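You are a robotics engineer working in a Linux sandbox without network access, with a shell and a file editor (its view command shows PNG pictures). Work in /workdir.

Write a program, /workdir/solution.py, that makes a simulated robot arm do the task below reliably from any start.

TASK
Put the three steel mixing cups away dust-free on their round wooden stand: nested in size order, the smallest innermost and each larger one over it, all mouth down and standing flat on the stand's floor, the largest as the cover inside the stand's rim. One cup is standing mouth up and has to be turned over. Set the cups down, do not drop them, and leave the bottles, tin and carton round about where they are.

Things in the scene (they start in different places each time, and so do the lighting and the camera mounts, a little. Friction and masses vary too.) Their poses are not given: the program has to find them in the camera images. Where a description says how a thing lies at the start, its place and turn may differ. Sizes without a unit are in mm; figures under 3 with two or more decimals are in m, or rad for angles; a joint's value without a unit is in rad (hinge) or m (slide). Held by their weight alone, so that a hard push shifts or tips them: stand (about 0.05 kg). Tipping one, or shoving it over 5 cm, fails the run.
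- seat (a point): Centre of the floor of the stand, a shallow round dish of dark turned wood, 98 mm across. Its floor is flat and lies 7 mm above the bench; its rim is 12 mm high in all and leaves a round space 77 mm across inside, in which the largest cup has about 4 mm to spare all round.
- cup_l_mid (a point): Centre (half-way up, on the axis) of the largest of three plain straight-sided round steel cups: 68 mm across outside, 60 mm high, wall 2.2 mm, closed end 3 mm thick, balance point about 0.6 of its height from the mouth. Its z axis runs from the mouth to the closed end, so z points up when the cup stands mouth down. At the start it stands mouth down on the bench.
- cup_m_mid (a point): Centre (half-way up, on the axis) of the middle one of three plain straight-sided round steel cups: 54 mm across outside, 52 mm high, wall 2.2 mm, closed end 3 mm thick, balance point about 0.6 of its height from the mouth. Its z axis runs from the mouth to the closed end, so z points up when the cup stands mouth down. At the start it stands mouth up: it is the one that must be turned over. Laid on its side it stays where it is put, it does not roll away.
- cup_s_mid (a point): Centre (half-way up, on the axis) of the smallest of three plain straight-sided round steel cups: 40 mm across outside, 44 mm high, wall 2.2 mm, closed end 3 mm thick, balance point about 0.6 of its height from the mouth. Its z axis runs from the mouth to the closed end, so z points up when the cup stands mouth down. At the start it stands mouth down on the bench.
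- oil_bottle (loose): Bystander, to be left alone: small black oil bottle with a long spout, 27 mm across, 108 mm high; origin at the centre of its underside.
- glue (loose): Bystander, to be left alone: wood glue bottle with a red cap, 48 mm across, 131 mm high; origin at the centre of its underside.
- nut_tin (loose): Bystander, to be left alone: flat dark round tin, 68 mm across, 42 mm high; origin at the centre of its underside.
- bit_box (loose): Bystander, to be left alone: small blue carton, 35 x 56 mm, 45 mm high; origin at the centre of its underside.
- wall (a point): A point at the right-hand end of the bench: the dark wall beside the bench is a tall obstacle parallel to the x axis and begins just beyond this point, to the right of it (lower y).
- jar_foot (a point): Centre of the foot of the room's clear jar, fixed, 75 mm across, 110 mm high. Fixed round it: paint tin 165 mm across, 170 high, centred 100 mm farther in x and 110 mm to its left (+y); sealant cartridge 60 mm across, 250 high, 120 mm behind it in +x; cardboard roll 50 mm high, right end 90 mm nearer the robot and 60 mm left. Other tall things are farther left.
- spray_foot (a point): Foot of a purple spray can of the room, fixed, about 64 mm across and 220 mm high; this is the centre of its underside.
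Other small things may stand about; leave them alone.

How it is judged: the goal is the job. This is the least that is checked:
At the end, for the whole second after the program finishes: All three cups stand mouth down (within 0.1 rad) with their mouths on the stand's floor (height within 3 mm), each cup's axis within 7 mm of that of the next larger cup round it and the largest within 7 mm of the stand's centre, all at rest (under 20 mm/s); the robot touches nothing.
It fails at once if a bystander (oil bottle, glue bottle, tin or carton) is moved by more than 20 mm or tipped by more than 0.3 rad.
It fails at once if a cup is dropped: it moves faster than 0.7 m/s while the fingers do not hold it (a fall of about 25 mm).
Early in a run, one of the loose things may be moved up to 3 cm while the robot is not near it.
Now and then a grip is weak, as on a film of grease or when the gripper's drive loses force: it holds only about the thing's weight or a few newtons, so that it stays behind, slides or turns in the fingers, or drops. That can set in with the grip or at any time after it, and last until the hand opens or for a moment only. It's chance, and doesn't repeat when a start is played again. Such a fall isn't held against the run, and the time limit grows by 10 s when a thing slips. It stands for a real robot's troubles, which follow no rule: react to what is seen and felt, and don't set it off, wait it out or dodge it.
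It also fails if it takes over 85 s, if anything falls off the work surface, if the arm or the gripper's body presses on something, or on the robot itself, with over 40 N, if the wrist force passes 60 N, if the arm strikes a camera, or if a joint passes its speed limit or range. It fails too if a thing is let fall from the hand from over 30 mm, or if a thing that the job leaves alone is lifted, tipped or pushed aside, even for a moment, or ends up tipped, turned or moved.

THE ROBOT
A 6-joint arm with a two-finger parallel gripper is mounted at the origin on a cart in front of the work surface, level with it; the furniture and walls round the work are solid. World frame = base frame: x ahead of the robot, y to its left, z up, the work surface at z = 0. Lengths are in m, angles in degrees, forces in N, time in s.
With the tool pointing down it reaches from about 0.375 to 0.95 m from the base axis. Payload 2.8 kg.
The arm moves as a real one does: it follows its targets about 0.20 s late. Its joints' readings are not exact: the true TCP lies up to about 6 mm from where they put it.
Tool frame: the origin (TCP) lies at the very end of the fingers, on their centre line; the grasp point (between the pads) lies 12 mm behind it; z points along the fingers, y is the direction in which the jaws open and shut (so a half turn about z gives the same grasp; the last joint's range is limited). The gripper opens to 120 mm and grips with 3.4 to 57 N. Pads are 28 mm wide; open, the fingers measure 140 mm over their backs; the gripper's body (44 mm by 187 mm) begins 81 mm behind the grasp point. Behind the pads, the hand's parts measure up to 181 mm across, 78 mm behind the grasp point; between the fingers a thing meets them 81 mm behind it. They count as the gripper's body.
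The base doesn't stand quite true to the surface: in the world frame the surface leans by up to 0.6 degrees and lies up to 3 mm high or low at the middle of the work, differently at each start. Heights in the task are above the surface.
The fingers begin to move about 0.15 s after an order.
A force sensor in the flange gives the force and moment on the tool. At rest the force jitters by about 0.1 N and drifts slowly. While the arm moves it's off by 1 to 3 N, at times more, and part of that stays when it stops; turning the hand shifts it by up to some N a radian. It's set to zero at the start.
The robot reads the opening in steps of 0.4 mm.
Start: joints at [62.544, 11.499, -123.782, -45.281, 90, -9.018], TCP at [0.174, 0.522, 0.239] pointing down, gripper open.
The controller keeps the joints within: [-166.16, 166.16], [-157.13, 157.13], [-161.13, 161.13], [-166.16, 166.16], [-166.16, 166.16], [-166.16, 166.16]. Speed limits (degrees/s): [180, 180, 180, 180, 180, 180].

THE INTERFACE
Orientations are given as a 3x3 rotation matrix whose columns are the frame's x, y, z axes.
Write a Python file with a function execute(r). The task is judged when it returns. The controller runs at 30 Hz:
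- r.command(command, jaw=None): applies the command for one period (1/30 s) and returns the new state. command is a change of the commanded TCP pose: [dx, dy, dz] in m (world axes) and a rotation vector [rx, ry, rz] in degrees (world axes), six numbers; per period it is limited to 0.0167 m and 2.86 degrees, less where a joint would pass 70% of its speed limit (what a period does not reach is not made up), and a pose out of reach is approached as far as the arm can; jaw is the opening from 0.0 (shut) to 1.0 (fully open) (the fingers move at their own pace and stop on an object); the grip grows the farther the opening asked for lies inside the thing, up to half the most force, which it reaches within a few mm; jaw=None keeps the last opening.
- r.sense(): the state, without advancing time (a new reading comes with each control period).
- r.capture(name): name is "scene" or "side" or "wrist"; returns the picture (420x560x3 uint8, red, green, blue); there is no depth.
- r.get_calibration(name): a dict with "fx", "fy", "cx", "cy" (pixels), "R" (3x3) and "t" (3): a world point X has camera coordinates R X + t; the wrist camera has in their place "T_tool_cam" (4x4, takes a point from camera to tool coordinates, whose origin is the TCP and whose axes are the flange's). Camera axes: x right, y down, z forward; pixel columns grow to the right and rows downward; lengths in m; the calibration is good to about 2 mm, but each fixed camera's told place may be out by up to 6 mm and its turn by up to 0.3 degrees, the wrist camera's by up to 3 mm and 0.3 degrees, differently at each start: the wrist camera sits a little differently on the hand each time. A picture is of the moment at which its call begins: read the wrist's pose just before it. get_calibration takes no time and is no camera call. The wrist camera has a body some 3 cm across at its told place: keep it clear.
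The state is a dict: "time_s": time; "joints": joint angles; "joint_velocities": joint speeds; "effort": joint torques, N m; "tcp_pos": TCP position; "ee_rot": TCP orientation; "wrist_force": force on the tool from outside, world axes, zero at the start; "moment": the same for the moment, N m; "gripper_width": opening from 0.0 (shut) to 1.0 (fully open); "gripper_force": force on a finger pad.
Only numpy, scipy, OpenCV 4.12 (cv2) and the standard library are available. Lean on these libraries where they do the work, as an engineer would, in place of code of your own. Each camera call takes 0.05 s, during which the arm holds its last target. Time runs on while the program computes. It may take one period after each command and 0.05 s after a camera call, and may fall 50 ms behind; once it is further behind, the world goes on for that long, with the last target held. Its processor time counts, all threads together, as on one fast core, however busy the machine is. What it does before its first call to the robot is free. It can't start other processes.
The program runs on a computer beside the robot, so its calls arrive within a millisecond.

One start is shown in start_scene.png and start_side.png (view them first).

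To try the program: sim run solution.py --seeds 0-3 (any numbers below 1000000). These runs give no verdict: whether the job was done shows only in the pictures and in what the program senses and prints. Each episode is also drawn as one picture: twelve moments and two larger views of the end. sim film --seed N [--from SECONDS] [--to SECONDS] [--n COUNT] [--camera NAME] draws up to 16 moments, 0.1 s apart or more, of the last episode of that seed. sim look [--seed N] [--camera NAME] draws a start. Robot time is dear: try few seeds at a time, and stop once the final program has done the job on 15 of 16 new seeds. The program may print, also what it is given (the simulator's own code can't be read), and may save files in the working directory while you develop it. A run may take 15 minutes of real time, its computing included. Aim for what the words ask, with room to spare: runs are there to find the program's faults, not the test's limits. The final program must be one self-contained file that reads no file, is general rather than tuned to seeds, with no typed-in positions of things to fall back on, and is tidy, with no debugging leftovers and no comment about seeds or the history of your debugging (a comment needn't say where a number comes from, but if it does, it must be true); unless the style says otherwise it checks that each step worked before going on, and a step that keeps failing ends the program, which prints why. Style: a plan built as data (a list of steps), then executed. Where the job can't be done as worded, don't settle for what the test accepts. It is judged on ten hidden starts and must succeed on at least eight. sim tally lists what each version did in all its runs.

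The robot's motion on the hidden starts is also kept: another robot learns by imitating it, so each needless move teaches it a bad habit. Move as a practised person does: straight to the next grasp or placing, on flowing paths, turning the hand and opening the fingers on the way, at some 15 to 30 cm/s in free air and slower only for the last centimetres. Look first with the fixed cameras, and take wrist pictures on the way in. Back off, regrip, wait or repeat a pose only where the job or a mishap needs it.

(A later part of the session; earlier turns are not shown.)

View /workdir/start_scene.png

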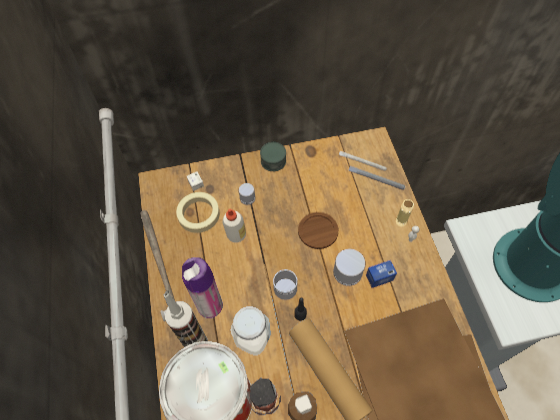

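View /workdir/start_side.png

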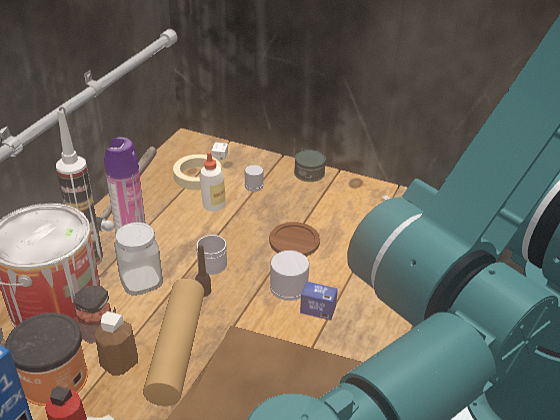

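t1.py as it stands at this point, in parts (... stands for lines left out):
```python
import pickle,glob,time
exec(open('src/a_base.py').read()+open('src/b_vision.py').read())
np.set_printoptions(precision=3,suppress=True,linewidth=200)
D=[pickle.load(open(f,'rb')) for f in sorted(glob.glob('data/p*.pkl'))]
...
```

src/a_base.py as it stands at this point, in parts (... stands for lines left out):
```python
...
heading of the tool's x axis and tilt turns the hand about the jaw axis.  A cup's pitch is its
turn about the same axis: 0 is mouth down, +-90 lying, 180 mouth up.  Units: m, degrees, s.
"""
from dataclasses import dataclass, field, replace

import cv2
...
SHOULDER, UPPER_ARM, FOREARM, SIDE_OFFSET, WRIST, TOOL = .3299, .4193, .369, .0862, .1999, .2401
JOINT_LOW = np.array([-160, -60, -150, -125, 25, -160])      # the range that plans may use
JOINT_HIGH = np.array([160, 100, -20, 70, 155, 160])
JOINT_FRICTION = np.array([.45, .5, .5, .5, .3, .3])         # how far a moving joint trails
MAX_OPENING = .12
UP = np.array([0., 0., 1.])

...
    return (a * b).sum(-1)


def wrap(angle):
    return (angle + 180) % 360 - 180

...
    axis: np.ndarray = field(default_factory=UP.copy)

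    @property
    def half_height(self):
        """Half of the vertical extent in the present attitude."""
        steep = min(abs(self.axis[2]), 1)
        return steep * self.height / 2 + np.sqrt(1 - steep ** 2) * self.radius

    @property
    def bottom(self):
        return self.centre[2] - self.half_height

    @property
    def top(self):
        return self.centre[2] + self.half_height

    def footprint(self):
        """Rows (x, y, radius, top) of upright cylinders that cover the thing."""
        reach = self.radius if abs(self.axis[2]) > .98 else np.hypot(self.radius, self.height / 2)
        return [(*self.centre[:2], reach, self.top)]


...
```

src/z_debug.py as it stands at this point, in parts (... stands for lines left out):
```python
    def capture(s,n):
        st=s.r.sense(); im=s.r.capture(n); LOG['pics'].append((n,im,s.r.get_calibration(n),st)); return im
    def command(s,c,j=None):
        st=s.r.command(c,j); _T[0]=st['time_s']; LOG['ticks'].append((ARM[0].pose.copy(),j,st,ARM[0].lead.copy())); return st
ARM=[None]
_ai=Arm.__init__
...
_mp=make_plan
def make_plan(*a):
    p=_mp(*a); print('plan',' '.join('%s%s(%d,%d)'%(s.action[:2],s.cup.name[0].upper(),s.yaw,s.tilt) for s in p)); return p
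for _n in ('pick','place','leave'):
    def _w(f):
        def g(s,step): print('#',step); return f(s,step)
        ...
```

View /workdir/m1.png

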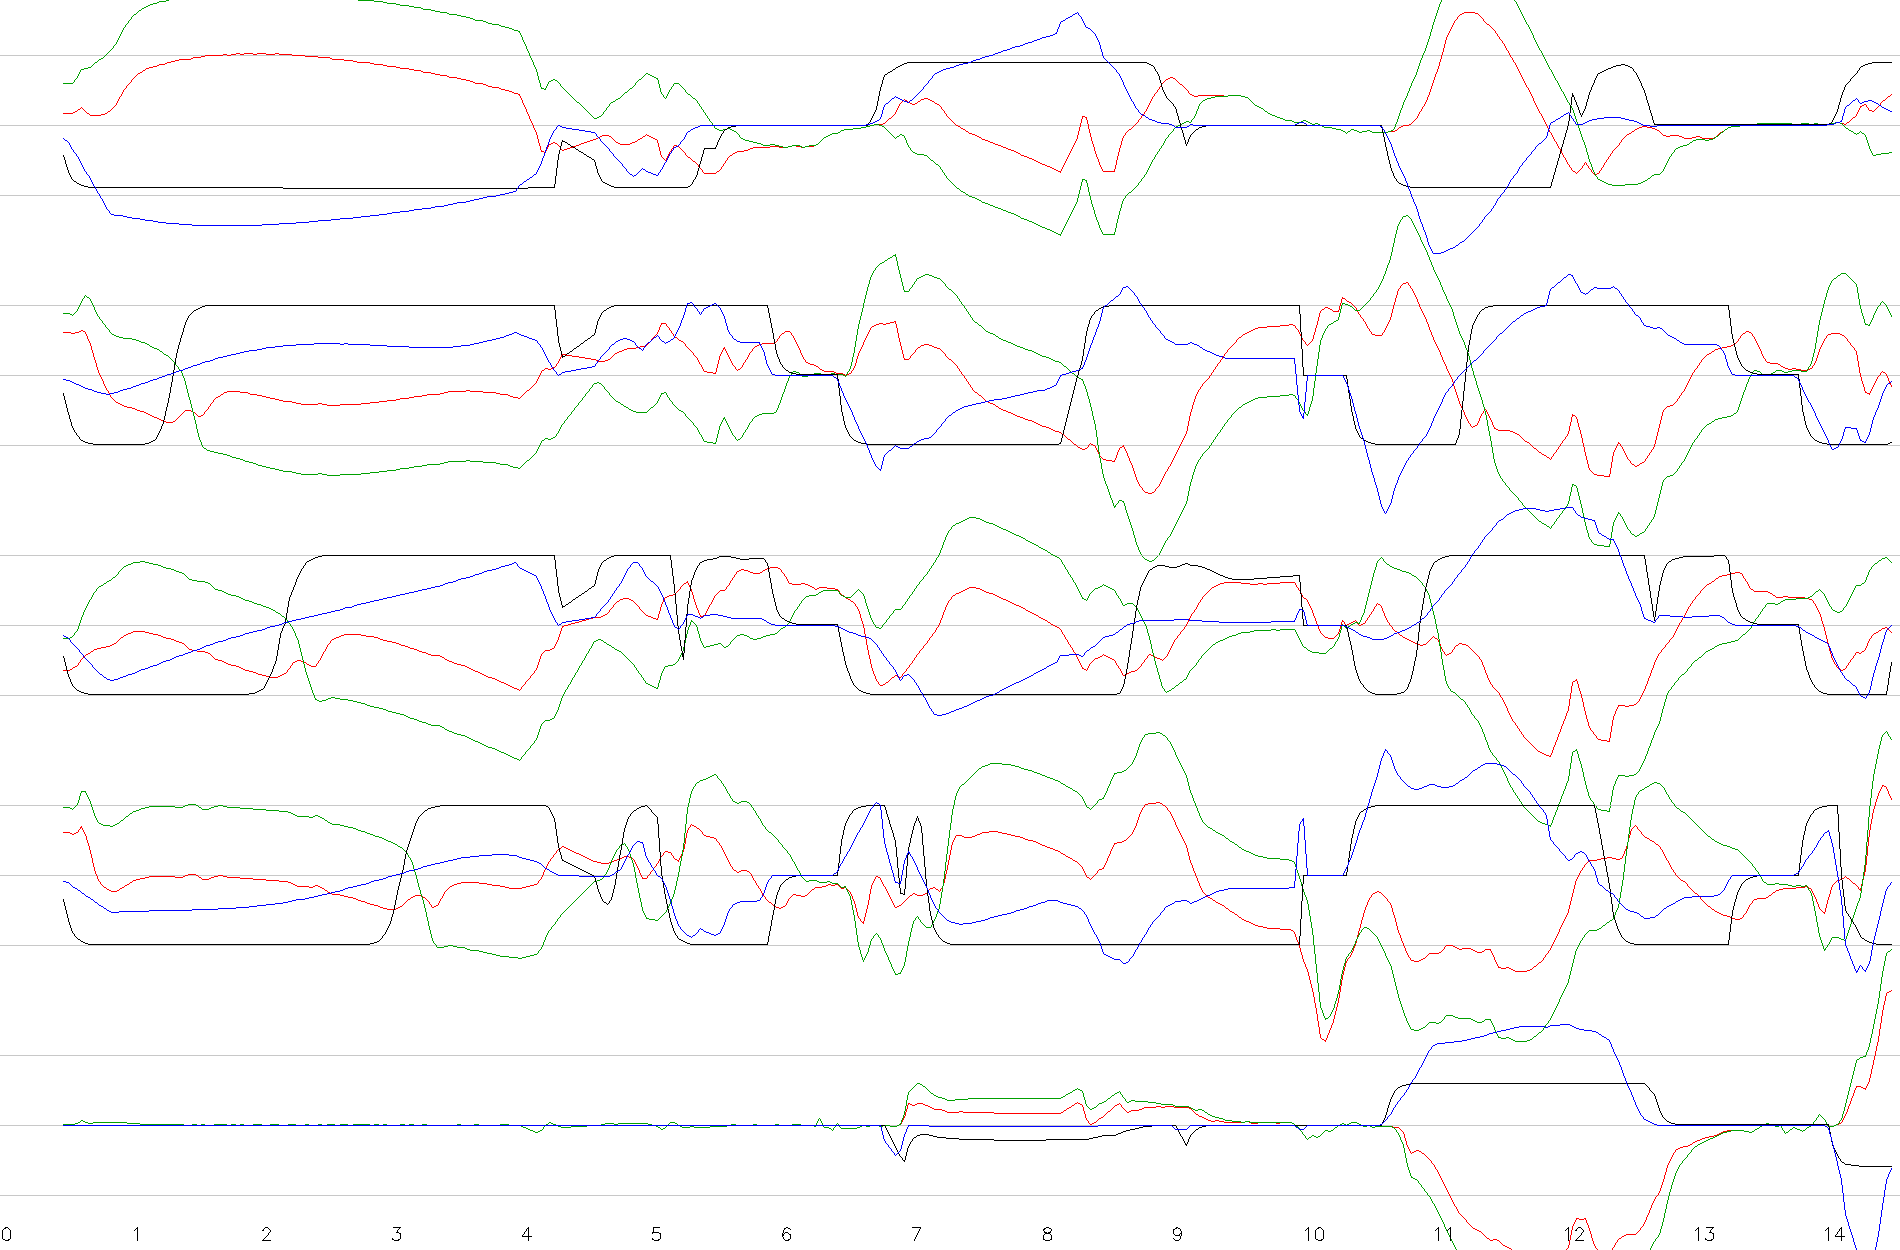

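```bash
cd /workdir; python3 - <<'E'
def sub(f,pairs):
    s=open(f).read()
    for a,b in pairs:
        assert a in s,a
        s=s.replace(a,b)
    open(f,'w').write(s)
sub('src/a_base.py',[("JOINT_FRICTION = np.array([.45, .5, .5, .5, .3, .3])         # how far a moving joint trails\n",""),
('''    @property
    def half_height(self):
        """Half of the vertical extent in the present attitude."""
        steep = min(abs(self.axis[2]), 1)
        return steep * self.height / 2 + np.sqrt(1 - steep ** 2) * self.radius
''','''    def half_height(self, axis):
        """Half of the vertical extent with the axis pointing this way."""
        steep = np.minimum(abs(axis[..., 2]), 1)
        return steep * self.height / 2 + np.sqrt(1 - steep ** 2) * self.radius

    @property
    def upright(self):
        return abs(self.axis[2]) > .985
'''),("- self.half_height\n","- self.half_height(self.axis)\n"),("+ self.half_height\n","+ self.half_height(self.axis)\n"),
("if abs(self.axis[2]) > .98 else","if self.upright else"),
('''    def footprint(self):
        """Rows (x, y, radius, top) of upright cylinders that cover the thing."""''','''    def column(self):
        """(x, y, radius, top) of an upright cylinder that covers the thing."""'''),
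("return [(*self.centre[:2], reach, self.top)]","return (*self.centre[:2], reach, self.top)"),
("def wrap(angle):",'''def level_distance(a, b):
    return np.linalg.norm(a[..., :2] - b[..., :2], axis=-1)


def wrap(angle):'''),
])
sub('src/b_vision.py',[
('''            boxes = [((-.017, .017), (side * (opening / 2 - .003), side * (opening / 2 + .015)),
                      (-.093, .003)) for side in (-1, 1)]
            for box in boxes + [((-.02, .025), (-.1, .1), (-.11, -.085))]:
                self.hide(tcp + np.stack(np.meshgrid(*box), -1).reshape(-1, 3) @ rot.T)
            return
''','''            self.hide_box((-.02, .022), (-.1, .1), (-.11, -.1))
            self.hide_fingers(.011)
            return
'''),
('''    def hide(self, points):''','''    def hide_fingers(self, rear=-.016):
        """Mask the fingers from their edge on the camera's side back to the tool x given.  A cup
        between them hides their rear part, so that is masked only for things beyond them."""
        inner = self.state["gripper_width"] * MAX_OPENING / 2
        for side in (-1, 1):
            self.hide_box((rear, .016), (side * (inner - .002), side * (inner + .015)), (-.093, .002))
            self.hide_box((-.016, .016), (side * inner, side * .1), (-.093, -.086))

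    def hide_box(self, *extents):
        """Mask a box given in the tool frame."""
        corners = np.stack(np.meshgrid(*extents), -1).reshape(-1, 3)
        self.hide(self.state["tcp_pos"] + corners @ self.state["ee_rot"].T)

    def hide(self, points):'''),
('''    def project(self, points):''','''    def without(self, things):
        """This view with some things masked as well."""
        view = copy(self)
        view.free = self.free.copy()
        for thing in things:
            view.hide_thing(thing)
        return view

    def project(self, points):'''),
('''        them are the crease round a closed end rather than silhouette."""''','''        them are the crease round a cup's end rather than silhouette."""'''),
('''(end == 1 and thing.colour == "steel")''','''(thing.colour == "steel" and (end == 1 or axis[2] < -.5))'''),
('''            strength = np.where(crease[:, None], shade, warming + .15 * shade)
''','''            lit = abs(thing.axis[2]) > .8       # an end that faces up is brighter than the wall
            strength = np.where(crease[:, None], np.maximum(-slope[..., 1], 0) if lit else shade,
                                warming + .15 * shade)
'''),
('''covariance, pivot=None):
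        """Fit the thing's edges to the picture.  covariance is that of the believed centre; if a
        pivot is given the thing may also turn about that direction.''','''covariance, pivots=()):
        """Fit the thing's edges to the picture.  covariance is that of the believed centre;
        pivots are directions about which the thing may also turn.'''),
("size = 3 if pivot is None else 4","size = 3 + len(pivots)"),
("([] if pivot is None else [np.cross(pivot, points - fitted.centre)])","[np.cross(pivot, points - fitted.centre) for pivot in pivots]"),
('''            if pivot is not None:
                fitted.axis = Rotation.from_rotvec(change[3] * pivot).apply(thing.axis)''','''            if pivots:
                fitted.axis = Rotation.from_rotvec(change[3:] @ np.array(pivots)).apply(thing.axis)'''),
('''max(len(agree), 30)
''','''max(len(agree), 30)

    def best_fit(self, cup, centres, axes, pivots):
        """Fit the cup from the most promising of many trial poses; None if nothing fits."""
        score, seen = self.match(cup, centres, axes)
        score = score * np.minimum(1, seen / .4)
        best, merit = None, 0
        for _ in range(8):
            k = score.argmax()
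            if score[k] < .35:
                break
            score[abs(axes @ axes[k]) > .97] = 0
            for sign in (1, -1):
                trial = replace(cup, centre=centres[k], axis=sign * axes[k])
                trial = self.fit(trial, spread(.008), pivots(trial.axis))[0]
                trial, _, agreement = self.fit(trial, spread(.004), pivots(trial.axis))
                worth = agreement + .5 * self.match(trial, trial.centre[None])[0][0]
                if agreement > GOOD_FIT and worth > merit and not self.sees_wrong_end(trial):
                    best, merit = trial, worth
        return best

    def sees_wrong_end(self, cup):
        """Whether the end in view is plainly not the one expected: a closed end is evenly
        shaded, a mouth is not."""
        end = np.sign((self.eye - cup.centre) @ cup.axis)
        hub = cup.centre + end * cup.height / 2 * cup.axis
        ring = heading(np.arange(0., 360, 12))[:, :2] @ np.array(across(cup.axis))
        pixels = self.project(hub + np.array([.3, .55, .7, .82])[:, None, None] * cup.radius * ring)
        seen = self.sample(self.free, pixels) > 0
        if abs(unit(self.eye - hub) @ cup.axis) < .3 or seen.mean() < .7:
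            return False
        dark, light = np.percentile(self.sample(self.rgb, pixels)[seen, 1], [6, 94])
        self.uneven = (light - dark) / light
        return self.uneven > .27 if end > 0 else self.uneven < .13


def across(axis):
    """Two unit vectors square to an axis and to each other."""
    first = unit(np.cross(axis, np.eye(3)[abs(axis).argmin()]))
    return first, np.cross(axis, first)


def spread(sigma):
    return np.eye(3) * sigma ** 2
'''),
("across = to_eye - along * axes","sideways = to_eye - along * axes"),("unit(across + 1e-9)","unit(sideways + 1e-9)"),("np.linalg.norm(across","np.linalg.norm(sideways"),("across = to_eye - (to_eye","sideways = to_eye - (to_eye"),("spokes @ across","spokes @ sideways"),
("# pictures are balanced to this bench colour\n","# pictures are balanced to this bench colour\nGOOD_FIT = .6                                       # share of a fitted outline that must agree\n"),
("np.linalg.norm((FLOOR - thing.centre)[..., :2], axis=-1)","level_distance(FLOOR, thing.centre)"),
('''    def clutter_distance(''','''    def find_cup(self, view, cup):
        """Look for a cup in any attitude round where it was last known; None if it is not there."""
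        axes = np.vstack([pitched_axis(np.arange(0., 180 if pitch == 90 else 360, step), np.array(pitch))
                          for pitch, step in ((0, 360), (20, 60), (45, 30), (70, 30), (90, 15))])
        spots = (cup.centre + level_grid(.2, .006)) * [1, 1, 0]
        pixels = view.project(spots + (self.level + cup.height / 2) * UP)[:, None] + [[0, 0], [9, 0], [-9, 0], [0, 9], [0, -9]]
        likely = (view.sample(view.mask("steel"), pixels) * view.sample(view.free, pixels)).min(1) > .5
        spots = spots[likely & (self.clutter_distance(spots) > .005) & self.on_bench(spots, 0)][:400]
        if not len(spots):
            return None
        floors = self.level + STAND_FLOOR * (level_distance(spots, self.stand.centre) < self.stand.radius)
        centres = spots[:, None] + (floors[:, None] + cup.half_height(axes))[..., None] * UP
        return view.best_fit(cup, centres.reshape(-1, 3), np.tile(axes, (len(spots), 1)), across)

    def glimpse_cup(self, view, cup):
        """Rough place of a cup anywhere on the bench from a fixed camera; None if it is hidden."""
        spots = FLOOR[::2, ::2].reshape(-1, 3)
        spots = spots[self.on_bench(spots, 0) & (self.clutter_distance(spots) > .01)]
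        centres = spots + (self.level + cup.height / 2) * UP
        score, seen = view.match(cup, centres, UP)
        score = score * np.minimum(1, seen / .6)
        return centres[score.argmax()] if score.max() > .4 else None

    def is_seated(self, cup):
        """Whether a cup stands mouth down on the stand's floor, well enough centred."""
        return (cup.axis[2] > .995 and level_distance(cup.centre, self.stand.centre) < .0052
                and abs(cup.bottom - self.stand.bottom - STAND_FLOOR) < .009)

    def clutter_distance('''),
])
sub('src/a_base.py',[("from dataclasses","from copy import copy\nfrom dataclasses")])
sub('src/c_plan.py',[
("[row for thing in things for row in thing.footprint()]","[thing.column() for thing in things]"),
("np.linalg.norm(points[:, None, :2] - self.columns[:, :2], axis=-1)","level_distance(points[:, None], self.columns)"),
("np.linalg.norm((spots - end.centre)[:, :2], axis=1)","level_distance(spots, end.centre)"),
('''[t for t in others if np.linalg.norm(
        (t.centre - bench.stand.centre)[:2]) > .01])
    upright = abs(cup.axis[2]) > .995
''','''[thing for thing in others
                                     if level_distance(thing.centre, bench.stand.centre) > .01])
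    upright = cup.upright
'''),
('''    curves.sort(key=lambda curve: np.linalg.norm(np.diff(curve[:, :3], axis=0), axis=1).sum())
    spare = []
    for batch in np.split(np.array(curves)[:, ::2], 5):''','''    curves = np.array(curves)
    lengths = np.linalg.norm(np.diff(curves[..., :3], axis=1), axis=-1)
    if len(load):       # rather carry past things than over them
        lengths *= 1 + .7 * (obstacles.room(curves[:, 1:, :3].reshape(-1, 3)) < .02).reshape(lengths.shape)
    curves = curves[lengths.sum(1).argsort()]
    spare = []
    for batch in np.split(curves[:, ::2], 5):'''),
])
s=open('src/d_run.py').read()
i=s.index('# ---------------------------------------------------------------- the job')
s=s[:i]
for a,b in [("        self.joints = START_JOINTS\n",""),("        self.lead = np.zeros(6)\n",""),
('''        """Command a pose for one period, leading each moving joint by what friction holds back."""
        joints = inverse_kinematics(pose)
        self.lead += .5 * (JOINT_FRICTION * np.tanh((joints - self.joints) / DT / 1.2) - self.lead)
        self.pose, self.joints = pose, joints
        tcp, rot = arm_frames(joints + self.lead)[2:4]
        move, turn = tcp - self.sent[0], Rotation.from_matrix(rot @ self.sent[1].T).as_rotvec(degrees=True)
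''','''        """Command a pose for one period."""
        self.pose = pose
        move = pose[:3] - self.sent[0]
        turn = Rotation.from_matrix(hand_rotation(pose) @ self.sent[1].T).as_rotvec(degrees=True)
'''),
('''    def stop_dead(self):
        """Stay where the hand really is, rather than finish the move it is trailing."""
        self.speed = 0.
        self.joints = inverse_kinematics(self.actual())
        self.lead[:] = 0
        self.send(self.actual())
''','''    def yield_to_touch(self):
        """Take back the part of a descent that the hand has not yet made."""
        self.speed = 0.
        self.send(raised(self.pose, self.state["tcp_pos"][2] + .0015 - self.pose[2]))
'''),
("np.array([.05, .05, .05, 15, 15])","np.array([.07, .07, .07, 20, 20])"),
("return lifts[-2:].mean() - np.median(lifts[:-4])","return lifts[-1] - np.median(lifts[:-3])"),
("field(default_factory=lambda: np.eye(3) * .004 ** 2)","field(default_factory=lambda: spread(.004))\n    measured: bool = False"),
("    width: float\n","    width: float\n    force: float\n"),
('''        across = np.cross(self.axis, [0, 1, 0])
        rim = heading(np.arange(0., 360, 45)) @ [across, [0, 1, 0], self.axis] * self.cup.radius
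''','''        """Small spheres round both ends of the cup, in the tool frame."""
        rim = heading(np.arange(0., 360, 45))[:, :2] @ np.array(across(self.axis)) * self.cup.radius
'''),
('''    def spheres(self):''','''    def update(self, seen, tcp, rot):
        """Take over a measured pose of the cup; returns how far it has slid and turned."""
        centre, axis = (seen.centre - tcp) @ rot, seen.axis @ rot
        pitch = np.degrees(np.arctan2(-axis[0], -axis[2]))
        change = np.linalg.norm((centre - self.centre)[::2]), abs(wrap(pitch - self.pitch))
        self.centre, self.pitch = centre, pitch
        self.cup.centre, self.cup.axis = seen.centre, seen.axis
        return change

    def spheres(self):'''),
]:
    assert a in s,a
    s=s.replace(a,b)
s+='''# ---------------------------------------------------------------- the job

SQUEEZE = .008              # the jaws are asked to close this far inside the cup
FIRM_GRIP = 18.             # N on a pad; a sound grip gives about 28
TOUCH_FORCE = 3.5
OVERSHOOT = .012            # how far past its expected height a cup is lowered in search of touch
MOST_MISHAPS = 6


def fingertip_sag(pose):
    """How far the fingertips' lower corners lie below the TCP."""
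    return .014 * abs(np.sin(np.radians(pose[4])))


class Job:
    """Carries out plans, checks each step and recovers from mishaps."""

    def __init__(self, robot):
        self.robot = robot
        self.arm = Arm(robot)
        self.offsets = {}
        self.bench = Bench(self.look("scene"), self.look("side"))
        self.offsets = self.bench.offsets
        self.grip = None
        self.aligned = False        # whether the map has been tied to the wrist camera yet
        self.outdated = False       # whether something has been moved since the plan was made

    def run(self):
        plan, mishaps = [], 0
        while True:
            if not plan or self.outdated:
                plan, self.outdated = make_plan(self.bench, self.arm.pose, self.grip), False
            step = plan.pop(0)
            try:
                getattr(self, step.action)(step)
                if step.action == "leave":
                    return
            except Mishap as mishap:
                print(f"{step}: {mishap}")
                self.arm.brake()
                plan, mishaps = [], mishaps + 1
                if not isinstance(mishap, Changed):
                    self.recover(step.cup)
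                if mishaps > MOST_MISHAPS:
                    raise GiveUp(f"'{step}' keeps failing: {mishap}") from None

    # ------------------------------------------------------------ looking

    def look(self, name):
        state = self.robot.sense()
        return View(name, self.robot.capture(name), self.robot.get_calibration(name), state,
                    self.offsets.get(name, np.zeros(3)))

    def things_but(self, *left_out):
        return [thing for thing in self.bench.things.values() if thing not in left_out]

    def check_map(self, cup, goal_change, obstacles):
        """See whether anything has been moved, and if so whether the way ahead is still clear."""
        arm, held = self.arm, [cup] if self.grip else []
        if self.bench.track([self.look("scene").without(held)], held):
            self.outdated = True
            ahead = arm.path.poses[arm.path.along >= arm.along - 1e-9][::4] + goal_change()
            before, now = (o.clearance(ahead - shift, opening_for(cup)) for o, shift in (
                (obstacles, goal_change()), (Obstacles(self.bench, self.things_but(cup)), 0)))
            if (now < np.minimum(before - .002, .018)).any():
                raise Changed("something has been moved into the way")

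    def locate(self, view, thing, covariance, pivots=()):
        """Refine a thing's pose from a wrist picture; returns the new covariance, or None if
        the thing is not seen well."""
        bench = self.bench
        nearer = [other for other in self.things_but(thing, bench.stand, *bench.nested[:-1])
                  if level_distance(other.centre, thing.centre) > .015 and other.top > thing.bottom
                  and np.linalg.norm(other.centre - view.eye) < np.linalg.norm(thing.centre - view.eye)]
        view = view.without(nearer + (bench.nested[-1:] if thing is bench.stand else []))
        if np.linalg.norm(thing.centre - view.state["tcp_pos"]) > .025:
            view.hide_fingers()
        agreement = 0
        if covariance[0, 0] < .0045 ** 2:
            fitted, fitted_covariance, agreement = view.fit(thing, covariance, pivots)
        if agreement < GOOD_FIT:
            centre, score, seen = view.search(thing, .036, .004)
            if seen < .5 or score < .55:
                return None
            fitted, fitted_covariance, agreement = view.fit(replace(thing, centre=centre), spread(.006), pivots)
        if agreement < GOOD_FIT:
            return None
        gap = fitted.centre - thing.centre
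        if not self.aligned and np.linalg.norm(gap[:2]) < .016:
            bench.shift(gap)
            self.aligned = True
        elif thing is bench.stand:
            for inner in bench.nested:
                inner.centre = inner.centre + gap
        thing.centre, thing.axis = fitted.centre, fitted.axis
        if thing is not bench.stand and view.sees_wrong_end(thing):
            thing.axis = -thing.axis
            raise Changed("the cup is the other way round")
        return fitted_covariance + spread(.001)

    def feel_grip(self):
        if self.arm.width < self.grip.width - .003:
            raise Mishap("the cup has left the fingers")
        if self.arm.state["gripper_force"] < FIRM_GRIP:
            raise Mishap("the grip has gone weak")

    def watch_grip(self, view):
        """Measure how the cup sits in the hand; the first time it may differ a little from plan."""
        grip, tcp, rot = self.grip, view.state["tcp_pos"], view.state["ee_rot"]
        fitted, covariance, agreement = view.fit(grip.cup_at(tcp, rot), rot @ grip.covariance @ rot.T,
                                                 [rot[:, 1]])
        if agreement < GOOD_FIT:
            raise Mishap("the cup has slipped in the fingers")
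        slid, turned = grip.update(fitted, tcp, rot)
        if slid > (.004 if grip.measured else .007) or turned > (6 if grip.measured else 12):
            raise Mishap(f"the cup has slid {slid * 1000:.0f} mm and turned {turned:.0f} degrees")
        grip.covariance, grip.measured = rot.T @ covariance @ rot + spread(.002), True

    # ------------------------------------------------------------ the steps

    def exit_pose(self):
        """Straight above the hand, where the open fingers are clear of what lies between them."""
        pose = self.arm.pose
        tops = [cup.top for cup in self.bench.cups if level_distance(cup.centre, pose) < .07]
        return raised(pose, max(0, max(tops, default=-1) + fingertip_sag(pose) + .008 - pose[2]))

    def pick(self, step):
        """Go to a cup, refining its pose on the way in, and grip it."""
        arm, bench, cup, opening = self.arm, self.bench, step.cup, opening_for(step.cup)
        pivots = () if cup.upright else (UP,)
        if cup.upright:
            cup.axis = np.sign(cup.axis[2]) * UP

        def goal():
            yaw = step.yaw + (wrap(2 * (bearing(cup.axis) - step.yaw)) / 2 if pivots else 0)
            return grasp_pose(cup.centre, yaw, step.tilt, step.depth)

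        end = goal()
        obstacles = Obstacles(bench, self.things_but(cup))
        swing = grasp_pose(cup.centre, np.full(30, end[3]), np.linspace(arm.pose[4], end[4], 30), step.depth)
        gap = arm.pose - swing[0]
        swing += np.linspace(1, 0, 30)[:, None] * gap
        if (np.linalg.norm(gap[:3]) < .025 and abs(gap @ hand_rotation(end)[:, 1].tolist().__add__([0, 0])) < .007
                and abs(gap[3]) < 16 and obstacles.clearance(swing, opening).min() > 0):
            arm.begin(Path(swing))
            lift, rise, pictures, checks = 0, 0, [.12, .04], 0
        else:
            start, rise = self.exit_pose(), cup.top + fingertip_sag(end) + .012 - end[2]
            curve = arch(Obstacles(bench, self.things_but()), start, raised(end, rise), opening)
            arm.begin(Path(np.vstack([arm.pose, curve, end]),
                           lambda left: np.interp(left, [rise / 2, rise + .06], [.08, SPEED])))
            lift, pictures = start[2] - arm.pose[2], [rise + left for left in (.14, .06, .005)]
            checks = 1 if self.aligned else 2
        covariance, fixes = spread(.008 if rise else .004), 0
        while arm.left > 0:
            if arm.along >= lift:
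                arm.opening = opening
            if pictures and arm.left <= pictures[0]:
                pictures = [left for left in pictures[1:] if left < arm.left - .02]
                if checks:
                    self.check_map(cup, lambda: goal() - end, obstacles)
                    checks -= 1
                refined = self.locate(self.look("wrist"), cup, covariance, pivots)
                if refined is not None:
                    covariance, fixes = refined, fixes + 1
                if not pictures and not fixes:
                    raise Mishap("the cup is not where it was expected")
                arm.wanted_shift = goal() - end
            arm.advance(0 if arm.left < rise and arm.correcting(.004) else SPEED)
            if arm.left < rise and arm.pushed_up() > 2 * TOUCH_FORCE:
                arm.yield_to_touch()
                raise Mishap("the fingers met something")
        while arm.correcting(1e-6):
            arm.advance()
        arm.hold(.4, lambda: np.linalg.norm(arm.state["tcp_pos"] - arm.pose[:3]) < .007)
        self.close_on(cup)

    def close_on(self, cup):
        arm = self.arm
        arm.opening = 2 * cup.radius - SQUEEZE
        if not arm.hold(.7, lambda: arm.state["gripper_force"] > FIRM_GRIP):
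            raise Mishap("the grip is weak" if arm.width > arm.opening + .004 else "the jaws are empty")
        arm.hold(2 * DT)
        if abs(arm.width - 2 * cup.radius) > .003:
            raise Mishap(f"the jaws have closed to {arm.width * 1000:.0f} mm")
        pose = arm.actual()
        if level_distance(cup.centre, self.bench.stand.centre) > .08:
            self.bench.level = cup.bottom
        self.grip = Grip(cup, (cup.centre - pose[:3]) @ hand_rotation(pose),
                         wrap(pitch_of(cup.axis, pose[3]) - pose[4]), arm.width)

    def place(self, step):
        """Carry the held cup to the stand or to a spot on the bench, and set it down by touch."""
        arm, bench, cup, grip = self.arm, self.bench, step.cup, self.grip
        on_stand = step.spot is None

        def goal():
            if on_stand:
                return grip.hand_pose(bench.seat(cup), step.yaw, step.pitch)
            height = bench.level + cup.half_height(pitched_axis(step.yaw, step.pitch))
            return grip.hand_pose(np.r_[step.spot[:2], height], step.yaw, step.pitch)

        end = goal()
        depth = 0 if not on_stand else bench.nested[-1].height if bench.nested else .005
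        rise = depth + .016
        held = grip.cup_at(arm.pose[:3], hand_rotation(arm.pose))
        floor = max([bench.level] + [thing.top for thing in (bench.stand, *bench.nested) if
                                     level_distance(thing.centre, held.centre) < thing.radius + cup.radius])
        obstacles = Obstacles(bench, self.things_but(cup))
        curve = arch(obstacles, raised(arm.pose, max(0, floor + .022 - held.bottom)), raised(end, rise),
                     opening_for(cup), grip.spheres())
        arm.begin(Path(np.vstack([arm.pose, curve, raised(end, -OVERSHOOT)]), lambda left: np.interp(
            left - OVERSHOOT, [.002, .014, depth + .02, rise + .07], [.018, .05, .05, SPEED])))
        pictures = [OVERSHOOT + rise + left for left in ((.13, .06, -.002) if on_stand else (.13, .01))]
        next_watch = .03
        covariance, fixes, checked = spread(.005), 0, False
        while arm.left > 0:
            self.feel_grip()
            due = pictures and arm.left <= pictures[0]
            if due or (pictures and arm.along >= next_watch and arm.left > pictures[0] + .04):
                view = self.look("wrist")
                self.watch_grip(view)
                next_watch = arm.along + .16
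            if due:
                pictures = [left for left in pictures[1:] if left < arm.left - .02]
                if not checked:
                    self.check_map(cup, lambda: goal() - end, obstacles)
                    checked = True
                refined = self.locate(view.without([cup]), bench.stand, covariance) if on_stand else None
                if refined is not None:
                    covariance, fixes = refined, fixes + 1
                if on_stand and not pictures and not fixes:
                    raise Mishap("the stand is not where it was expected")
            arm.wanted_shift = goal() - end
            arm.advance()
            if arm.left < OVERSHOOT + rise - .008 and arm.pushed_up() > TOUCH_FORCE:
                break
        arm.yield_to_touch()
        high = arm.state["tcp_pos"][2] - goal()[2]
        print("high", high, arm.actual() - goal())
        if high > .01:
            raise Mishap(f"the cup met something {high * 1000:.0f} mm above its place")
        self.let_go(step.pitch)
        if arm.left == 0:
            raise Mishap("no touch was felt")
        if on_stand:
            cup.centre[2] = bench.seat(cup)[2]
            bench.nested.append(cup)

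    def let_go(self, pitch):
        arm, cup = self.arm, self.grip.cup
        cup.centre = self.grip.cup_at(arm.state["tcp_pos"], arm.state["ee_rot"]).centre
        cup.axis = pitched_axis(arm.pose[3], pitch)
        self.grip = None
        self.open_for(cup)

    def open_for(self, cup):
        arm = self.arm
        arm.opening = opening_for(cup)
        if not arm.hold(1, lambda: arm.width > 2 * cup.radius + .008):
            raise GiveUp("the jaws do not open")

    def leave(self, step):
        """Lift the hand off the finished nest and check it."""
        arm, bench = self.arm, self.bench
        arm.run(Path(np.array([arm.pose, raised(self.exit_pose(), .04)])))
        arm.hold(.2)
        view = self.look("wrist")
        seen = [self.locate(view, thing, spread(.003)) is not None for thing in (bench.stand, step.cup)]
        print("final", seen, step.cup.centre - bench.stand.centre)
        if not all(seen) or not bench.is_seated(step.cup):
            raise Mishap("the cover does not stand inside the rim")

    # ------------------------------------------------------------ recovering

    def holding(self):
        return self.grip is not None and self.arm.width > self.grip.width - .003

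    def recover(self, cup):
        """Put down whatever is held and learn where the cups now are."""
        arm, bench = self.arm, self.bench
        if self.holding():
            self.put_down()
        self.grip = None
        self.open_for(cup)
        if cup in bench.nested:
            bench.nested.remove(cup)
        arm.hold(.2)
        by_the_stand = level_distance(cup.centre, bench.stand.centre) < .1
        if not by_the_stand and np.linalg.norm(cup.centre - arm.pose[:3]) < .05:
            seen = bench.find_cup(self.look("wrist").without(self.things_but(cup, bench.stand)), cup)
            if seen is not None and np.linalg.norm(seen.centre - arm.pose[:3]) < .03:
                cup.centre, cup.axis = seen.centre, seen.axis
                return
        self.find_again(cup)
        if bench.is_seated(cup) and cup is bench.cups[len(bench.nested)]:
            bench.nested.append(cup)
        elif bench.nested and level_distance(cup.centre, bench.stand.centre) > .03:
            inner = bench.nested.pop()
            self.find_again(inner)
            if bench.is_seated(inner):
                bench.nested.append(inner)

    def put_down(self):
        """Lower a cup that is badly held onto the nearest free place, and let go."""
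        arm, bench, grip, cup = self.arm, self.bench, self.grip, self.grip.cup
        view = self.look("wrist")
        tcp, rot = view.state["tcp_pos"], view.state["ee_rot"]
        trials = [replace(grip, centre=np.array([x, grip.centre[1], z]), pitch=grip.pitch + turn)
                  for x in np.arange(-.02, .021, .005) for z in np.arange(-.015, .031, .005)
                  for turn in range(-75, 76, 15)]
        seen = view.best_fit(cup, tcp + np.array([t.centre for t in trials]) @ rot.T,
                             np.array([t.axis for t in trials]) @ rot.T, lambda axis: [rot[:, 1]])
        if seen is not None:
            grip.update(seen, tcp, rot)
        held = grip.cup_at(arm.pose[:3], hand_rotation(arm.pose))
        tilts = np.clip(wrap(np.array([0, 90, 180, -90]) - grip.pitch), -55, 55)
        tilt = tilts[np.argmin(abs(tilts - arm.pose[4]) + 9 * (abs(tilts) == 55))]
        pitch = 90 * round((tilt + grip.pitch) / 90)
        obstacles = Obstacles(bench, self.things_but(cup))
        seat = bench.seat(cup)
        if pitch % 360 == 0 and level_distance(held.centre, seat) < .004 and held.bottom < max(
                thing.top for thing in (bench.stand, *bench.nested)) - .003:
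            end = raised(arm.pose, seat[2] - held.centre[2])
            poses = [arm.pose]
        else:
            spots = held.centre + level_grid(.2, .01)
            spots[:, 2] = bench.level + cup.half_height(pitched_axis(0., float(pitch)))
            spots = spots[bench.on_bench(spots, cup.radius) & (obstacles.room(spots) > cup.radius + .012)]
            ends = np.array([grip.hand_pose(spot, arm.pose[3], tilt + grip.pitch) for spot in
                             spots[np.argsort(level_distance(spots, held.centre))[:200]]]).reshape(-1, 5)
            ends = ends[obstacles.clearance(ends, opening_for(cup), grip.spheres()) > LEAST_CLEARANCE]
            if not len(ends):
                raise GiveUp(f"there is nowhere to put the {cup.name} down")
            end = ends[0]
            if level_distance(end, arm.pose) < .015:
                poses = [arm.pose, raised(end, np.clip(arm.pose[2] - end[2], 0, .012))]
            else:
                poses = [arm.pose, *arch(obstacles, raised(arm.pose, .01), raised(end, .016),
                                         opening_for(cup), grip.spheres())]
        arm.begin(Path(np.array([*poses, raised(end, -.005)]),
                       lambda left: np.interp(left, [.008, .025, .08], [.02, .05, .2])))
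        while arm.left > 0 and self.holding() and arm.pushed_up() < (TOUCH_FORCE if arm.speed < .06 else 8):
            arm.advance()
        if arm.left > 0 and self.holding():
            arm.yield_to_touch()
        arm.brake()
        arm.hold(.2)
        self.let_go(pitch)

    def find_again(self, cup):
        """Find a cup with the wrist camera from above; the fixed cameras say where to look."""
        bench = self.bench
        for attempt in range(3):
            self.look_down_on(cup.centre)
            view = self.look("wrist")
            view.hide_fingers()
            if level_distance(cup.centre, bench.stand.centre) < .12:
                self.locate(view, bench.stand, spread(.004))
            others = self.things_but(cup, bench.stand, *bench.nested)
            apart = [thing for thing in bench.nested if level_distance(thing.centre, cup.centre) > .03]
            seen = bench.find_cup(view.without(others + apart[-1:]), cup)
            if seen is not None:
                cup.centre, cup.axis = seen.centre, seen.axis
                bench.track([self.look("scene")], [cup])
                return
            if attempt:
                self.look_down_on(.45 * heading(35.))
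            for name in ("scene", "side"):
                glimpse = bench.glimpse_cup(self.look(name).without(self.things_but(cup, bench.stand)), cup)
                if glimpse is not None:
                    cup.centre = glimpse
                    break
        raise GiveUp(f"the {cup.name} cannot be found")

    def look_down_on(self, point):
        """Hold the hand upright where the wrist camera has the point in clear view."""
        arm = self.arm
        yaws = usable_yaw(arm.pose[3] + np.array([0., 45, -45, 90, -90, 180]), point)
        poses = np.array([[*(point - .045 * heading(yaw))[:2], height, yaw, 0]
                          for height in (.11, .16, .27) for yaw in yaws])
        obstacles = Obstacles(self.bench, self.things_but())
        poses = poses[obstacles.clearance(poses, arm.opening) > .02]
        if not len(poses):
            raise GiveUp("the hand cannot get above the cup")
        if np.linalg.norm(poses[0, :3] - arm.pose[:3]) > .03 or abs(arm.pose[4]) > 5:
            start = raised(arm.pose, max(0, .085 - arm.pose[2]))
            arm.run(Path(np.vstack([arm.pose, arch(obstacles, start, poses[0], arm.opening)])))
            arm.hold(.2)


def execute(r):
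    try:
        Job(r).run()
    except GiveUp as reason:
        print("Stopped:", reason)
'''
s=s.replace("    force: float\n","")
s=s.replace("abs(gap @ hand_rotation(end)[:, 1].tolist().__add__([0, 0]))","abs(gap[:3] @ hand_rotation(end)[:, 1])")
s=s.replace('''    def begin(self, path):''','''    def correcting(self, by):
        """Whether a correction of more than this is still being eased in."""
        return np.linalg.norm(self.wanted_shift[:3] - self.shift[:3]) > by

    def begin(self, path):''')
open('src/d_run.py','w').write(s)
sub('src/b_vision.py',[('''        """Move the whole map, and the fixed cameras with it, by a level offset."""
        gap = gap * [1, 1, 0]
''','''        """Move the whole map, and the fixed cameras with it."""
        self.level += gap[2]
''')])
sub('src/z_debug.py',[("ARM[0].lead.copy()","np.zeros(6)"),("for _n in ('pick','place','leave')","""_sw=View.sees_wrong_end
def sw(s,c):
    s.uneven=-1; o=_sw(s,c); print('#  end',c.name,np.sign((s.eye-c.centre)@c.axis),'uneven %.2f'%s.uneven,o); return o
View.sees_wrong_end=sw
_tr=Bench.track
def tr(s,*a):
    o=_tr(s,*a)
    if o: print('moved',[t.name for t in o])
    return o
Bench.track=tr
for _n in ('pick','place','leave')""")])
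E
sh build.sh; rm logs/*; sim run dbg.py --seeds 1; cat logs/*.txt
```

```text
seed 1: ran (25.47 s, 1.25 s of it while the program computed)
  peaks (forces smoothed over 0.04 s; joint_speed as a share of its limit): {'wrist_N': 16.38, 'joint_speed': 0.47}
  printed:
    0.05 plan piS(89,0) plS(89,0) piM(45,45) plM(-135,-45) piM(-135,45) plM(-120,-45) piL(-135,0) plL(-165,0) leL(0,0)
    3.96 moved ['large cup']
    5.71 plan plS(89,0) piM(60,45) plM(30,-45) piM(30,45) plM(-120,-45) piL(-150,0) plL(-165,0) leL(0,0)
    10.28 high -0.005591834712846452 [ 0.0003 -0.0002 -0.0056  0.0131 -0.0698]
    14.28 place the middle cup on the bench: the grip has gone weak
    16.24 plan piM(60,45) plM(-150,-45) piM(-150,45) plM(-120,-45) piL(-150,0) plL(-165,0) leL(0,0)
    21.93 high 0.006912029005174469 [ 0.0013  0.0014  0.0069  0.1229 -0.2273]
    24.17 Stopped: there is no clear way for the hand
    log 3154
seed 1 drawn, picture: /workdir/pics/film_19_1.png
1 run
0.05 plan piS(89,0) plS(89,0) piM(45,45) plM(-135,-45) piM(-135,45) plM(-120,-45) piL(-135,0) plL(-165,0) leL(0,0)
0.05 # pick the small cup
3.96 moved ['large cup']
4.41 #  fit small cup [ 0.4957 -0.4217  0.0102] d [ -1.   -6.2 -11.8] da 0.0 sd [0.2 0.7 1.2] q 0.99
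4.41 #  end small cup 1.0 uneven 0.03 False
4.72 #  fit small cup [ 0.4962 -0.4198  0.0101] d [ 0.6  1.9 -0.1] da 0.0 sd [0.2 0.4 0.9] q 0.96
4.72 #  end small cup 1.0 uneven 0.03 False
5.71 plan plS(89,0) piM(60,45) plM(30,-45) piM(30,45) plM(-120,-45) piL(-150,0) plL(-165,0) leL(0,0)
5.71 # place the small cup on the stand
6.56 #  fit small cup [ 0.4931 -0.4192  0.0148] d [-2.6  0.4  1.5] da 1.6 sd [0.1 0.3 0.5] q 1.00
7.28 #  fit small cup [ 0.4611 -0.3538  0.1066] d [-0.   0.1  0.1] da 0.0 sd [0.2 0.3 0.5] q 1.00
7.92 #  fit small cup [ 0.4277 -0.1925  0.1106] d [ 0. -0. -0.] da 0.0 sd [0.1 0.3 0.5] q 1.00
8.18 #  fit small cup [ 0.4339 -0.1332  0.1109] d [-0. -0. -0.] da 0.1 sd [0.1 0.3 0.5] q 1.00
8.22 #  fit stand [0.4641 0.0018 0.0022] d [ 0.6 -0.1 -3.8] da 0.0 sd [0.2 0.2 1.1] q 1.00
8.51 #  fit small cup [ 0.4484 -0.073   0.1105] d [ 0.  0. -0.] da 0.1 sd [0.1 0.3 0.5] q 1.00
8.51 #  fit stand [0.4639 0.0008 0.0024] d [-0.2 -1.   0.3] da 0.0 sd [0.2 0.2 0.5] q 0.98
9.12 #  fit small cup [ 0.4632 -0.0033  0.0583] d [0.  0.1 0.1] da 0.0 sd [0.2 0.3 0.5] q 1.00
9.12 #  fit stand [ 0.4641 -0.0002  0.0032] d [ 0.1 -1.   0.7] da 0.0 sd [0.2 0.2 0.7] q 1.00
10.28 high -0.005591834712846452 [ 0.0003 -0.0002 -0.0056  0.0131 -0.0698]
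10.51 # pick the middle cup
12.79 #  fit middle cup [ 0.6667 -0.2469  0.0192] d [ 1.1  3.  -6.8] da 0.0 sd [0.2 0.4 1.4] q 1.00
12.79 #  end middle cup -1.0 uneven 0.56 False
13.97 # place the middle cup on the bench
14.28 place the middle cup on the bench: the grip has gone weak
14.38 #  fit middle cup [ 0.6705 -0.2419  0.0284] d [-1.7 -0.8 -0.5] da 3.1 sd [0.3 0.5 1.3] q 0.30
14.38 #  fit middle cup [ 0.6701 -0.2426  0.0292] d [-0.4 -0.6  0.8] da 0.4 sd [0.5 0.5 1.9] q 0.35
14.38 #  fit middle cup [ 0.6705 -0.2419  0.0284] d [-1.7 -0.8 -0.5] da 3.1 sd [0.3 0.5 1.3] q 0.30
14.38 #  fit middle cup [ 0.6701 -0.2426  0.0292] d [-0.4 -0.6  0.8] da 0.4 sd [0.5 0.5 1.9] q 0.35
14.38 #  fit middle cup [ 0.6663 -0.2473  0.0296] d [-0.5  3.1 -2.8] da 0.6 sd [0.1 0.2 0.4] q 0.95
14.38 #  fit middle cup [ 0.6663 -0.2473  0.0296] d [ 0.  0. -0.] da 0.0 sd [0.1 0.2 0.4] q 0.95
14.38 #  end middle cup -1.0 uneven 0.55 False
14.38 #  fit middle cup [ 0.6663 -0.2473  0.0296] d [-0.5  3.1 -2.8] da 0.6 sd [0.1 0.2 0.4] q 0.95
14.38 #  fit middle cup [ 0.6663 -0.2473  0.0296] d [ 0.  0. -0.] da 0.0 sd [0.1 0.2 0.4] q 0.95
14.38 #  fit middle cup [ 0.6672 -0.2445  0.024 ] d [-3.2 -0.2 -1.3] da 8.9 sd [0.2 0.4 0.8] q 0.60
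14.38 #  fit middle cup [ 0.6663 -0.2472  0.0295] d [-0.9 -2.7  5.5] da 5.5 sd [0.1 0.2 0.4] q 0.95
14.38 #  fit middle cup [ 0.6672 -0.2445  0.024 ] d [-3.2 -0.2 -1.3] da 8.9 sd [0.2 0.4 0.8] q 0.60
14.38 #  fit middle cup [ 0.6663 -0.2472  0.0295] d [-0.9 -2.7  5.5] da 5.5 sd [0.1 0.2 0.4] q 0.95
14.38 #  fit middle cup [ 0.6687 -0.2486  0.0434] d [ 0.2 -1.4  0.4] da 3.2 sd [1.1 1.5 1.6] q 0.60
14.38 #  fit middle cup [ 0.6686 -0.2488  0.0434] d [-0.1 -0.3 -0. ] da 0.8 sd [1.  1.2 1.5] q 0.60
14.38 #  fit middle cup [ 0.6687 -0.2486  0.0434] d [ 0.2 -1.4  0.4] da 3.2 sd [1.1 1.5 1.6] q 0.60
14.38 #  fit middle cup [ 0.6686 -0.2488  0.0434] d [-0.1 -0.3 -0. ] da 0.8 sd [1.  1.2 1.5] q 0.60
14.38 #  fit middle cup [ 0.6698 -0.2462  0.0418] d [3.  4.1 2.3] da 14.8 sd [0.3 0.6 0.9] q 0.53
14.38 #  fit middle cup [ 0.6691 -0.2475  0.0422] d [-0.7 -1.2  0.4] da 2.3 sd [1.2 1.6 1.7] q 0.50
14.38 #  fit middle cup [ 0.6698 -0.2462  0.0418] d [3.  4.1 2.3] da 14.8 sd [0.3 0.6 0.9] q 0.53
14.38 #  fit middle cup [ 0.6691 -0.2475  0.0422] d [-0.7 -1.2  0.4] da 2.3 sd [1.2 1.6 1.7] q 0.50
14.38 #  fit middle cup [ 0.67   -0.2396  0.0164] d [-2.2  1.7 -5.4] da 20.7 sd [0.4 0.5 0.7] q 0.50
14.38 #  fit middle cup [ 0.6679 -0.2425  0.0201] d [-2.1 -2.9  3.7] da 13.5 sd [0.2 0.3 0.7] q 0.53
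14.38 #  fit middle cup [ 0.67   -0.2396  0.0164] d [-2.2  1.7 -5.4] da 20.7 sd [0.4 0.5 0.7] q 0.50
14.38 #  fit middle cup [ 0.6679 -0.2425  0.0201] d [-2.1 -2.9  3.7] da 13.5 sd [0.2 0.3 0.7] q 0.53
14.38 #  fit middle cup [ 0.6647 -0.2528  0.0368] d [-0.4  0.6  0.8] da 17.8 sd [0.5 1.  1.7] q 0.38
14.38 #  fit middle cup [ 0.6663 -0.2473  0.0298] d [ 1.6  5.4 -7. ] da 11.5 sd [0.1 0.2 0.4] q 0.95
14.38 #  end middle cup -1.0 uneven 0.55 False
14.38 #  fit middle cup [ 0.6647 -0.2528  0.0368] d [-0.4  0.6  0.8] da 17.8 sd [0.5 1.  1.7] q 0.38
14.38 #  fit middle cup [ 0.6663 -0.2473  0.0298] d [ 1.6  5.4 -7. ] da 11.5 sd [0.1 0.2 0.4] q 0.95
14.38 #  fit middle cup [ 0.6621 -0.2542  0.0446] d [-2.9 -0.8  1.5] da 1.0 sd [1.  1.8 3.5] q 0.34
14.38 #  fit middle cup [ 0.6615 -0.2547  0.0426] d [-0.5 -0.5 -1.9] da 8.6 sd [0.6 0.8 2.1] q 0.57
14.38 #  fit middle cup [ 0.6621 -0.2542  0.0446] d [-2.9 -0.8  1.5] da 1.0 sd [1.  1.8 3.5] q 0.34
14.38 #  fit middle cup [ 0.6617 -0.2542  0.0445] d [-0.4 -0.  -0. ] da 1.5 sd [0.6 1.  2. ] q 0.39
16.24 #  fit middle cup [ 0.6619 -0.2462  0.0195] d [0.3 0.  0.3] da 0.8 sd [0.1 0.2 0.4] q 1.00
16.24 #  fit middle cup [ 0.6619 -0.2462  0.0195] d [-0.  0.  0.] da 0.0 sd [0.1 0.2 0.4] q 1.00
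16.24 #  end middle cup 1.0 uneven 0.55 True
16.24 #  fit middle cup [ 0.6619 -0.2462  0.0195] d [0.3 0.  0.3] da 0.8 sd [0.1 0.2 0.4] q 1.00
16.24 #  fit middle cup [ 0.6619 -0.2462  0.0195] d [-0.  0.  0.] da 0.0 sd [0.1 0.2 0.4] q 1.00
16.24 #  end middle cup -1.0 uneven 0.55 False
16.24 #  fit middle cup [ 0.6617 -0.2457  0.0175] d [ 0.1  0.5 -2.7] da 3.1 sd [0.3 0.4 0.8] q 0.25
16.24 #  fit middle cup [ 0.6616 -0.2454  0.0168] d [-0.1  0.3 -0.6] da 0.2 sd [0.3 0.4 0.8] q 0.26
16.24 #  fit middle cup [ 0.6622 -0.2433  0.0144] d [ 0.6  2.9 -5.8] da 6.3 sd [0.3 0.8 1.2] q 0.41
16.24 #  fit middle cup [ 0.6622 -0.2429  0.0137] d [ 0.   0.5 -0.7] da 1.1 sd [0.3 0.8 1.2] q 0.40
16.24 #  fit middle cup [ 0.6622 -0.247   0.0203] d [ 0.5 -0.7  0.1] da 2.7 sd [0.3 0.3 0.7] q 0.37
16.24 #  fit middle cup [ 0.6619 -0.247   0.0202] d [-0.3 -0.1 -0. ] da 1.6 sd [0.2 0.3 0.7] q 0.39
16.24 #  fit middle cup [ 0.6617 -0.2473  0.0207] d [ 0.1 -1.1  0.5] da 4.0 sd [0.2 0.5 0.9] q 0.43
16.24 #  fit middle cup [ 0.6617 -0.2475  0.0209] d [-0.  -0.1  0.2] da 0.2 sd [0.3 0.4 0.8] q 0.40
16.24 #  fit middle cup [ 0.6671 -0.2401  0.0192] d [-0.5  0.1 -1. ] da 2.8 sd [0.2 0.3 0.9] q 0.29
16.24 #  fit middle cup [ 0.6671 -0.24    0.0192] d [0.  0.2 0. ] da 0.9 sd [0.3 0.4 1. ] q 0.28
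16.24 #  fit middle cup [ 0.6687 -0.2363  0.0141] d [ 1.1  3.9 -6. ] da 6.8 sd [0.3 0.5 1.3] q 0.36
16.24 #  fit middle cup [ 0.6692 -0.2357  0.0129] d [ 0.6  0.6 -1.2] da 0.1 sd [0.3 0.4 1.1] q 0.35
16.24 #  fit middle cup [ 0.6637 -0.2446  0.0286] d [ 2.1  1.6 -2. ] da 7.7 sd [0.2 0.3 0.7] q 0.41
16.24 #  fit middle cup [ 0.6638 -0.2453  0.0305] d [ 0.1 -0.6  1.8] da 2.7 sd [0.2 0.4 0.8] q 0.35
16.24 #  fit middle cup [ 0.6637 -0.2446  0.0286] d [ 2.1  1.6 -2. ] da 7.7 sd [0.2 0.3 0.7] q 0.41
16.24 #  fit middle cup [ 0.6639 -0.2452  0.0303] d [ 0.2 -0.6  1.7] da 2.7 sd [0.2 0.4 0.8] q 0.37
16.24 #  fit middle cup [ 0.6613 -0.2412  0.0313] d [-0.3 -1.   0.7] da 4.7 sd [0.2 0.8 1.1] q 0.32
16.24 #  fit middle cup [ 0.661  -0.2406  0.0294] d [-0.3  0.6 -2. ] da 3.1 sd [0.2 0.7 0.9] q 0.43
16.24 #  fit middle cup [ 0.6613 -0.2412  0.0313] d [-0.3 -1.   0.7] da 4.7 sd [0.2 0.8 1.1] q 0.32
16.24 #  fit middle cup [ 0.661  -0.2407  0.0296] d [-0.3  0.5 -1.8] da 3.1 sd [0.2 0.7 1. ] q 0.42
16.24 #  fit middle cup [ 0.6663 -0.2516  0.0248] d [-1.4  0.7 -2. ] da 4.9 sd [0.3 0.4 0.9] q 0.32
16.24 #  fit middle cup [ 0.6665 -0.2511  0.0236] d [ 0.3  0.5 -1.3] da 1.8 sd [0.3 0.4 0.9] q 0.32
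16.24 #  fit middle cup [ 0.6663 -0.2516  0.0248] d [-1.4  0.7 -2. ] da 4.9 sd [0.3 0.4 0.9] q 0.32
16.24 #  fit middle cup [ 0.6665 -0.2511  0.0236] d [ 0.3  0.5 -1.3] da 1.8 sd [0.3 0.4 0.9] q 0.32
16.24 #  fit middle cup [ 0.6629 -0.2353  0.0196] d [ 1.3 -1.1 -0.5] da 4.6 sd [0.5 0.5 0.9] q 0.38
16.24 #  fit middle cup [ 0.663  -0.2362  0.0212] d [ 0.1 -0.8  1.6] da 0.2 sd [0.4 0.4 0.9] q 0.37
16.24 #  fit middle cup [ 0.6629 -0.2353  0.0196] d [ 1.3 -1.1 -0.5] da 4.6 sd [0.5 0.5 0.9] q 0.38
16.24 #  fit middle cup [ 0.663  -0.2362  0.0212] d [ 0.1 -0.8  1.6] da 0.2 sd [0.4 0.4 0.9] q 0.37
16.24 plan piM(60,45) plM(-150,-45) piM(-150,45) plM(-120,-45) piL(-150,0) plL(-165,0) leL(0,0)
16.24 # pick the middle cup
16.55 #  fit middle cup [ 0.6622 -0.2463  0.0195] d [ 0.2 -0.1  0. ] da 0.0 sd [0.1 0.2 0.4] q 0.96
16.55 #  end middle cup -1.0 uneven 0.55 False
17.10 # place the middle cup on the bench
17.40 #  fit middle cup [ 0.6598 -0.2429  0.0214] d [-0.4  0.4 -0.2] da 0.0 sd [0.1 0.2 0.4] q 0.95
18.08 #  fit middle cup [ 0.6307 -0.2547  0.0711] d [-0. -0.  0.] da 0.1 sd [0.1 0.1 0.4] q 0.98
18.73 #  fit middle cup [ 0.5869 -0.2712  0.0781] d [ 0.  -0.   0.1] da 0.0 sd [0.1 0.1 0.4] q 0.96
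19.38 #  fit middle cup [ 0.5391 -0.2738  0.0752] d [-0.  -0.1 -0.3] da 0.4 sd [0.1 0.2 0.4] q 0.87
20.03 #  fit middle cup [ 0.4936 -0.2773  0.0788] d [ 0.1 -0.2  0.3] da 0.3 sd [0.2 0.3 0.4] q 0.81
20.55 #  fit middle cup [ 0.4517 -0.2675  0.0762] d [-0.1 -0.1  0.1] da 0.4 sd [0.3 0.4 0.4] q 0.71
21.25 #  fit middle cup [ 0.409  -0.256   0.0564] d [-0.7 -0.3  0.8] da 1.5 sd [0.5 0.2 0.3] q 0.71
21.93 high 0.006912029005174469 [ 0.0013  0.0014  0.0069  0.1229 -0.2273]
22.17 # pick the middle cup
23.13 #  fit middle cup [ 0.4038 -0.2518  0.0227] d [ 0.5 -1.2 -4.7] da 0.7 sd [0.2 0.2 0.5] q 0.80
23.13 #  end middle cup -1.0 uneven -1.00 False
23.48 #  fit middle cup [ 0.4024 -0.2524  0.0235] d [-1.4 -0.6  0.8] da 0.2 sd [0.1 0.2 0.4] q 0.78
23.48 #  end middle cup -1.0 uneven -1.00 False
24.17 # place the middle cup on the stand
24.17 Stopped: there is no clear way for the hand
```

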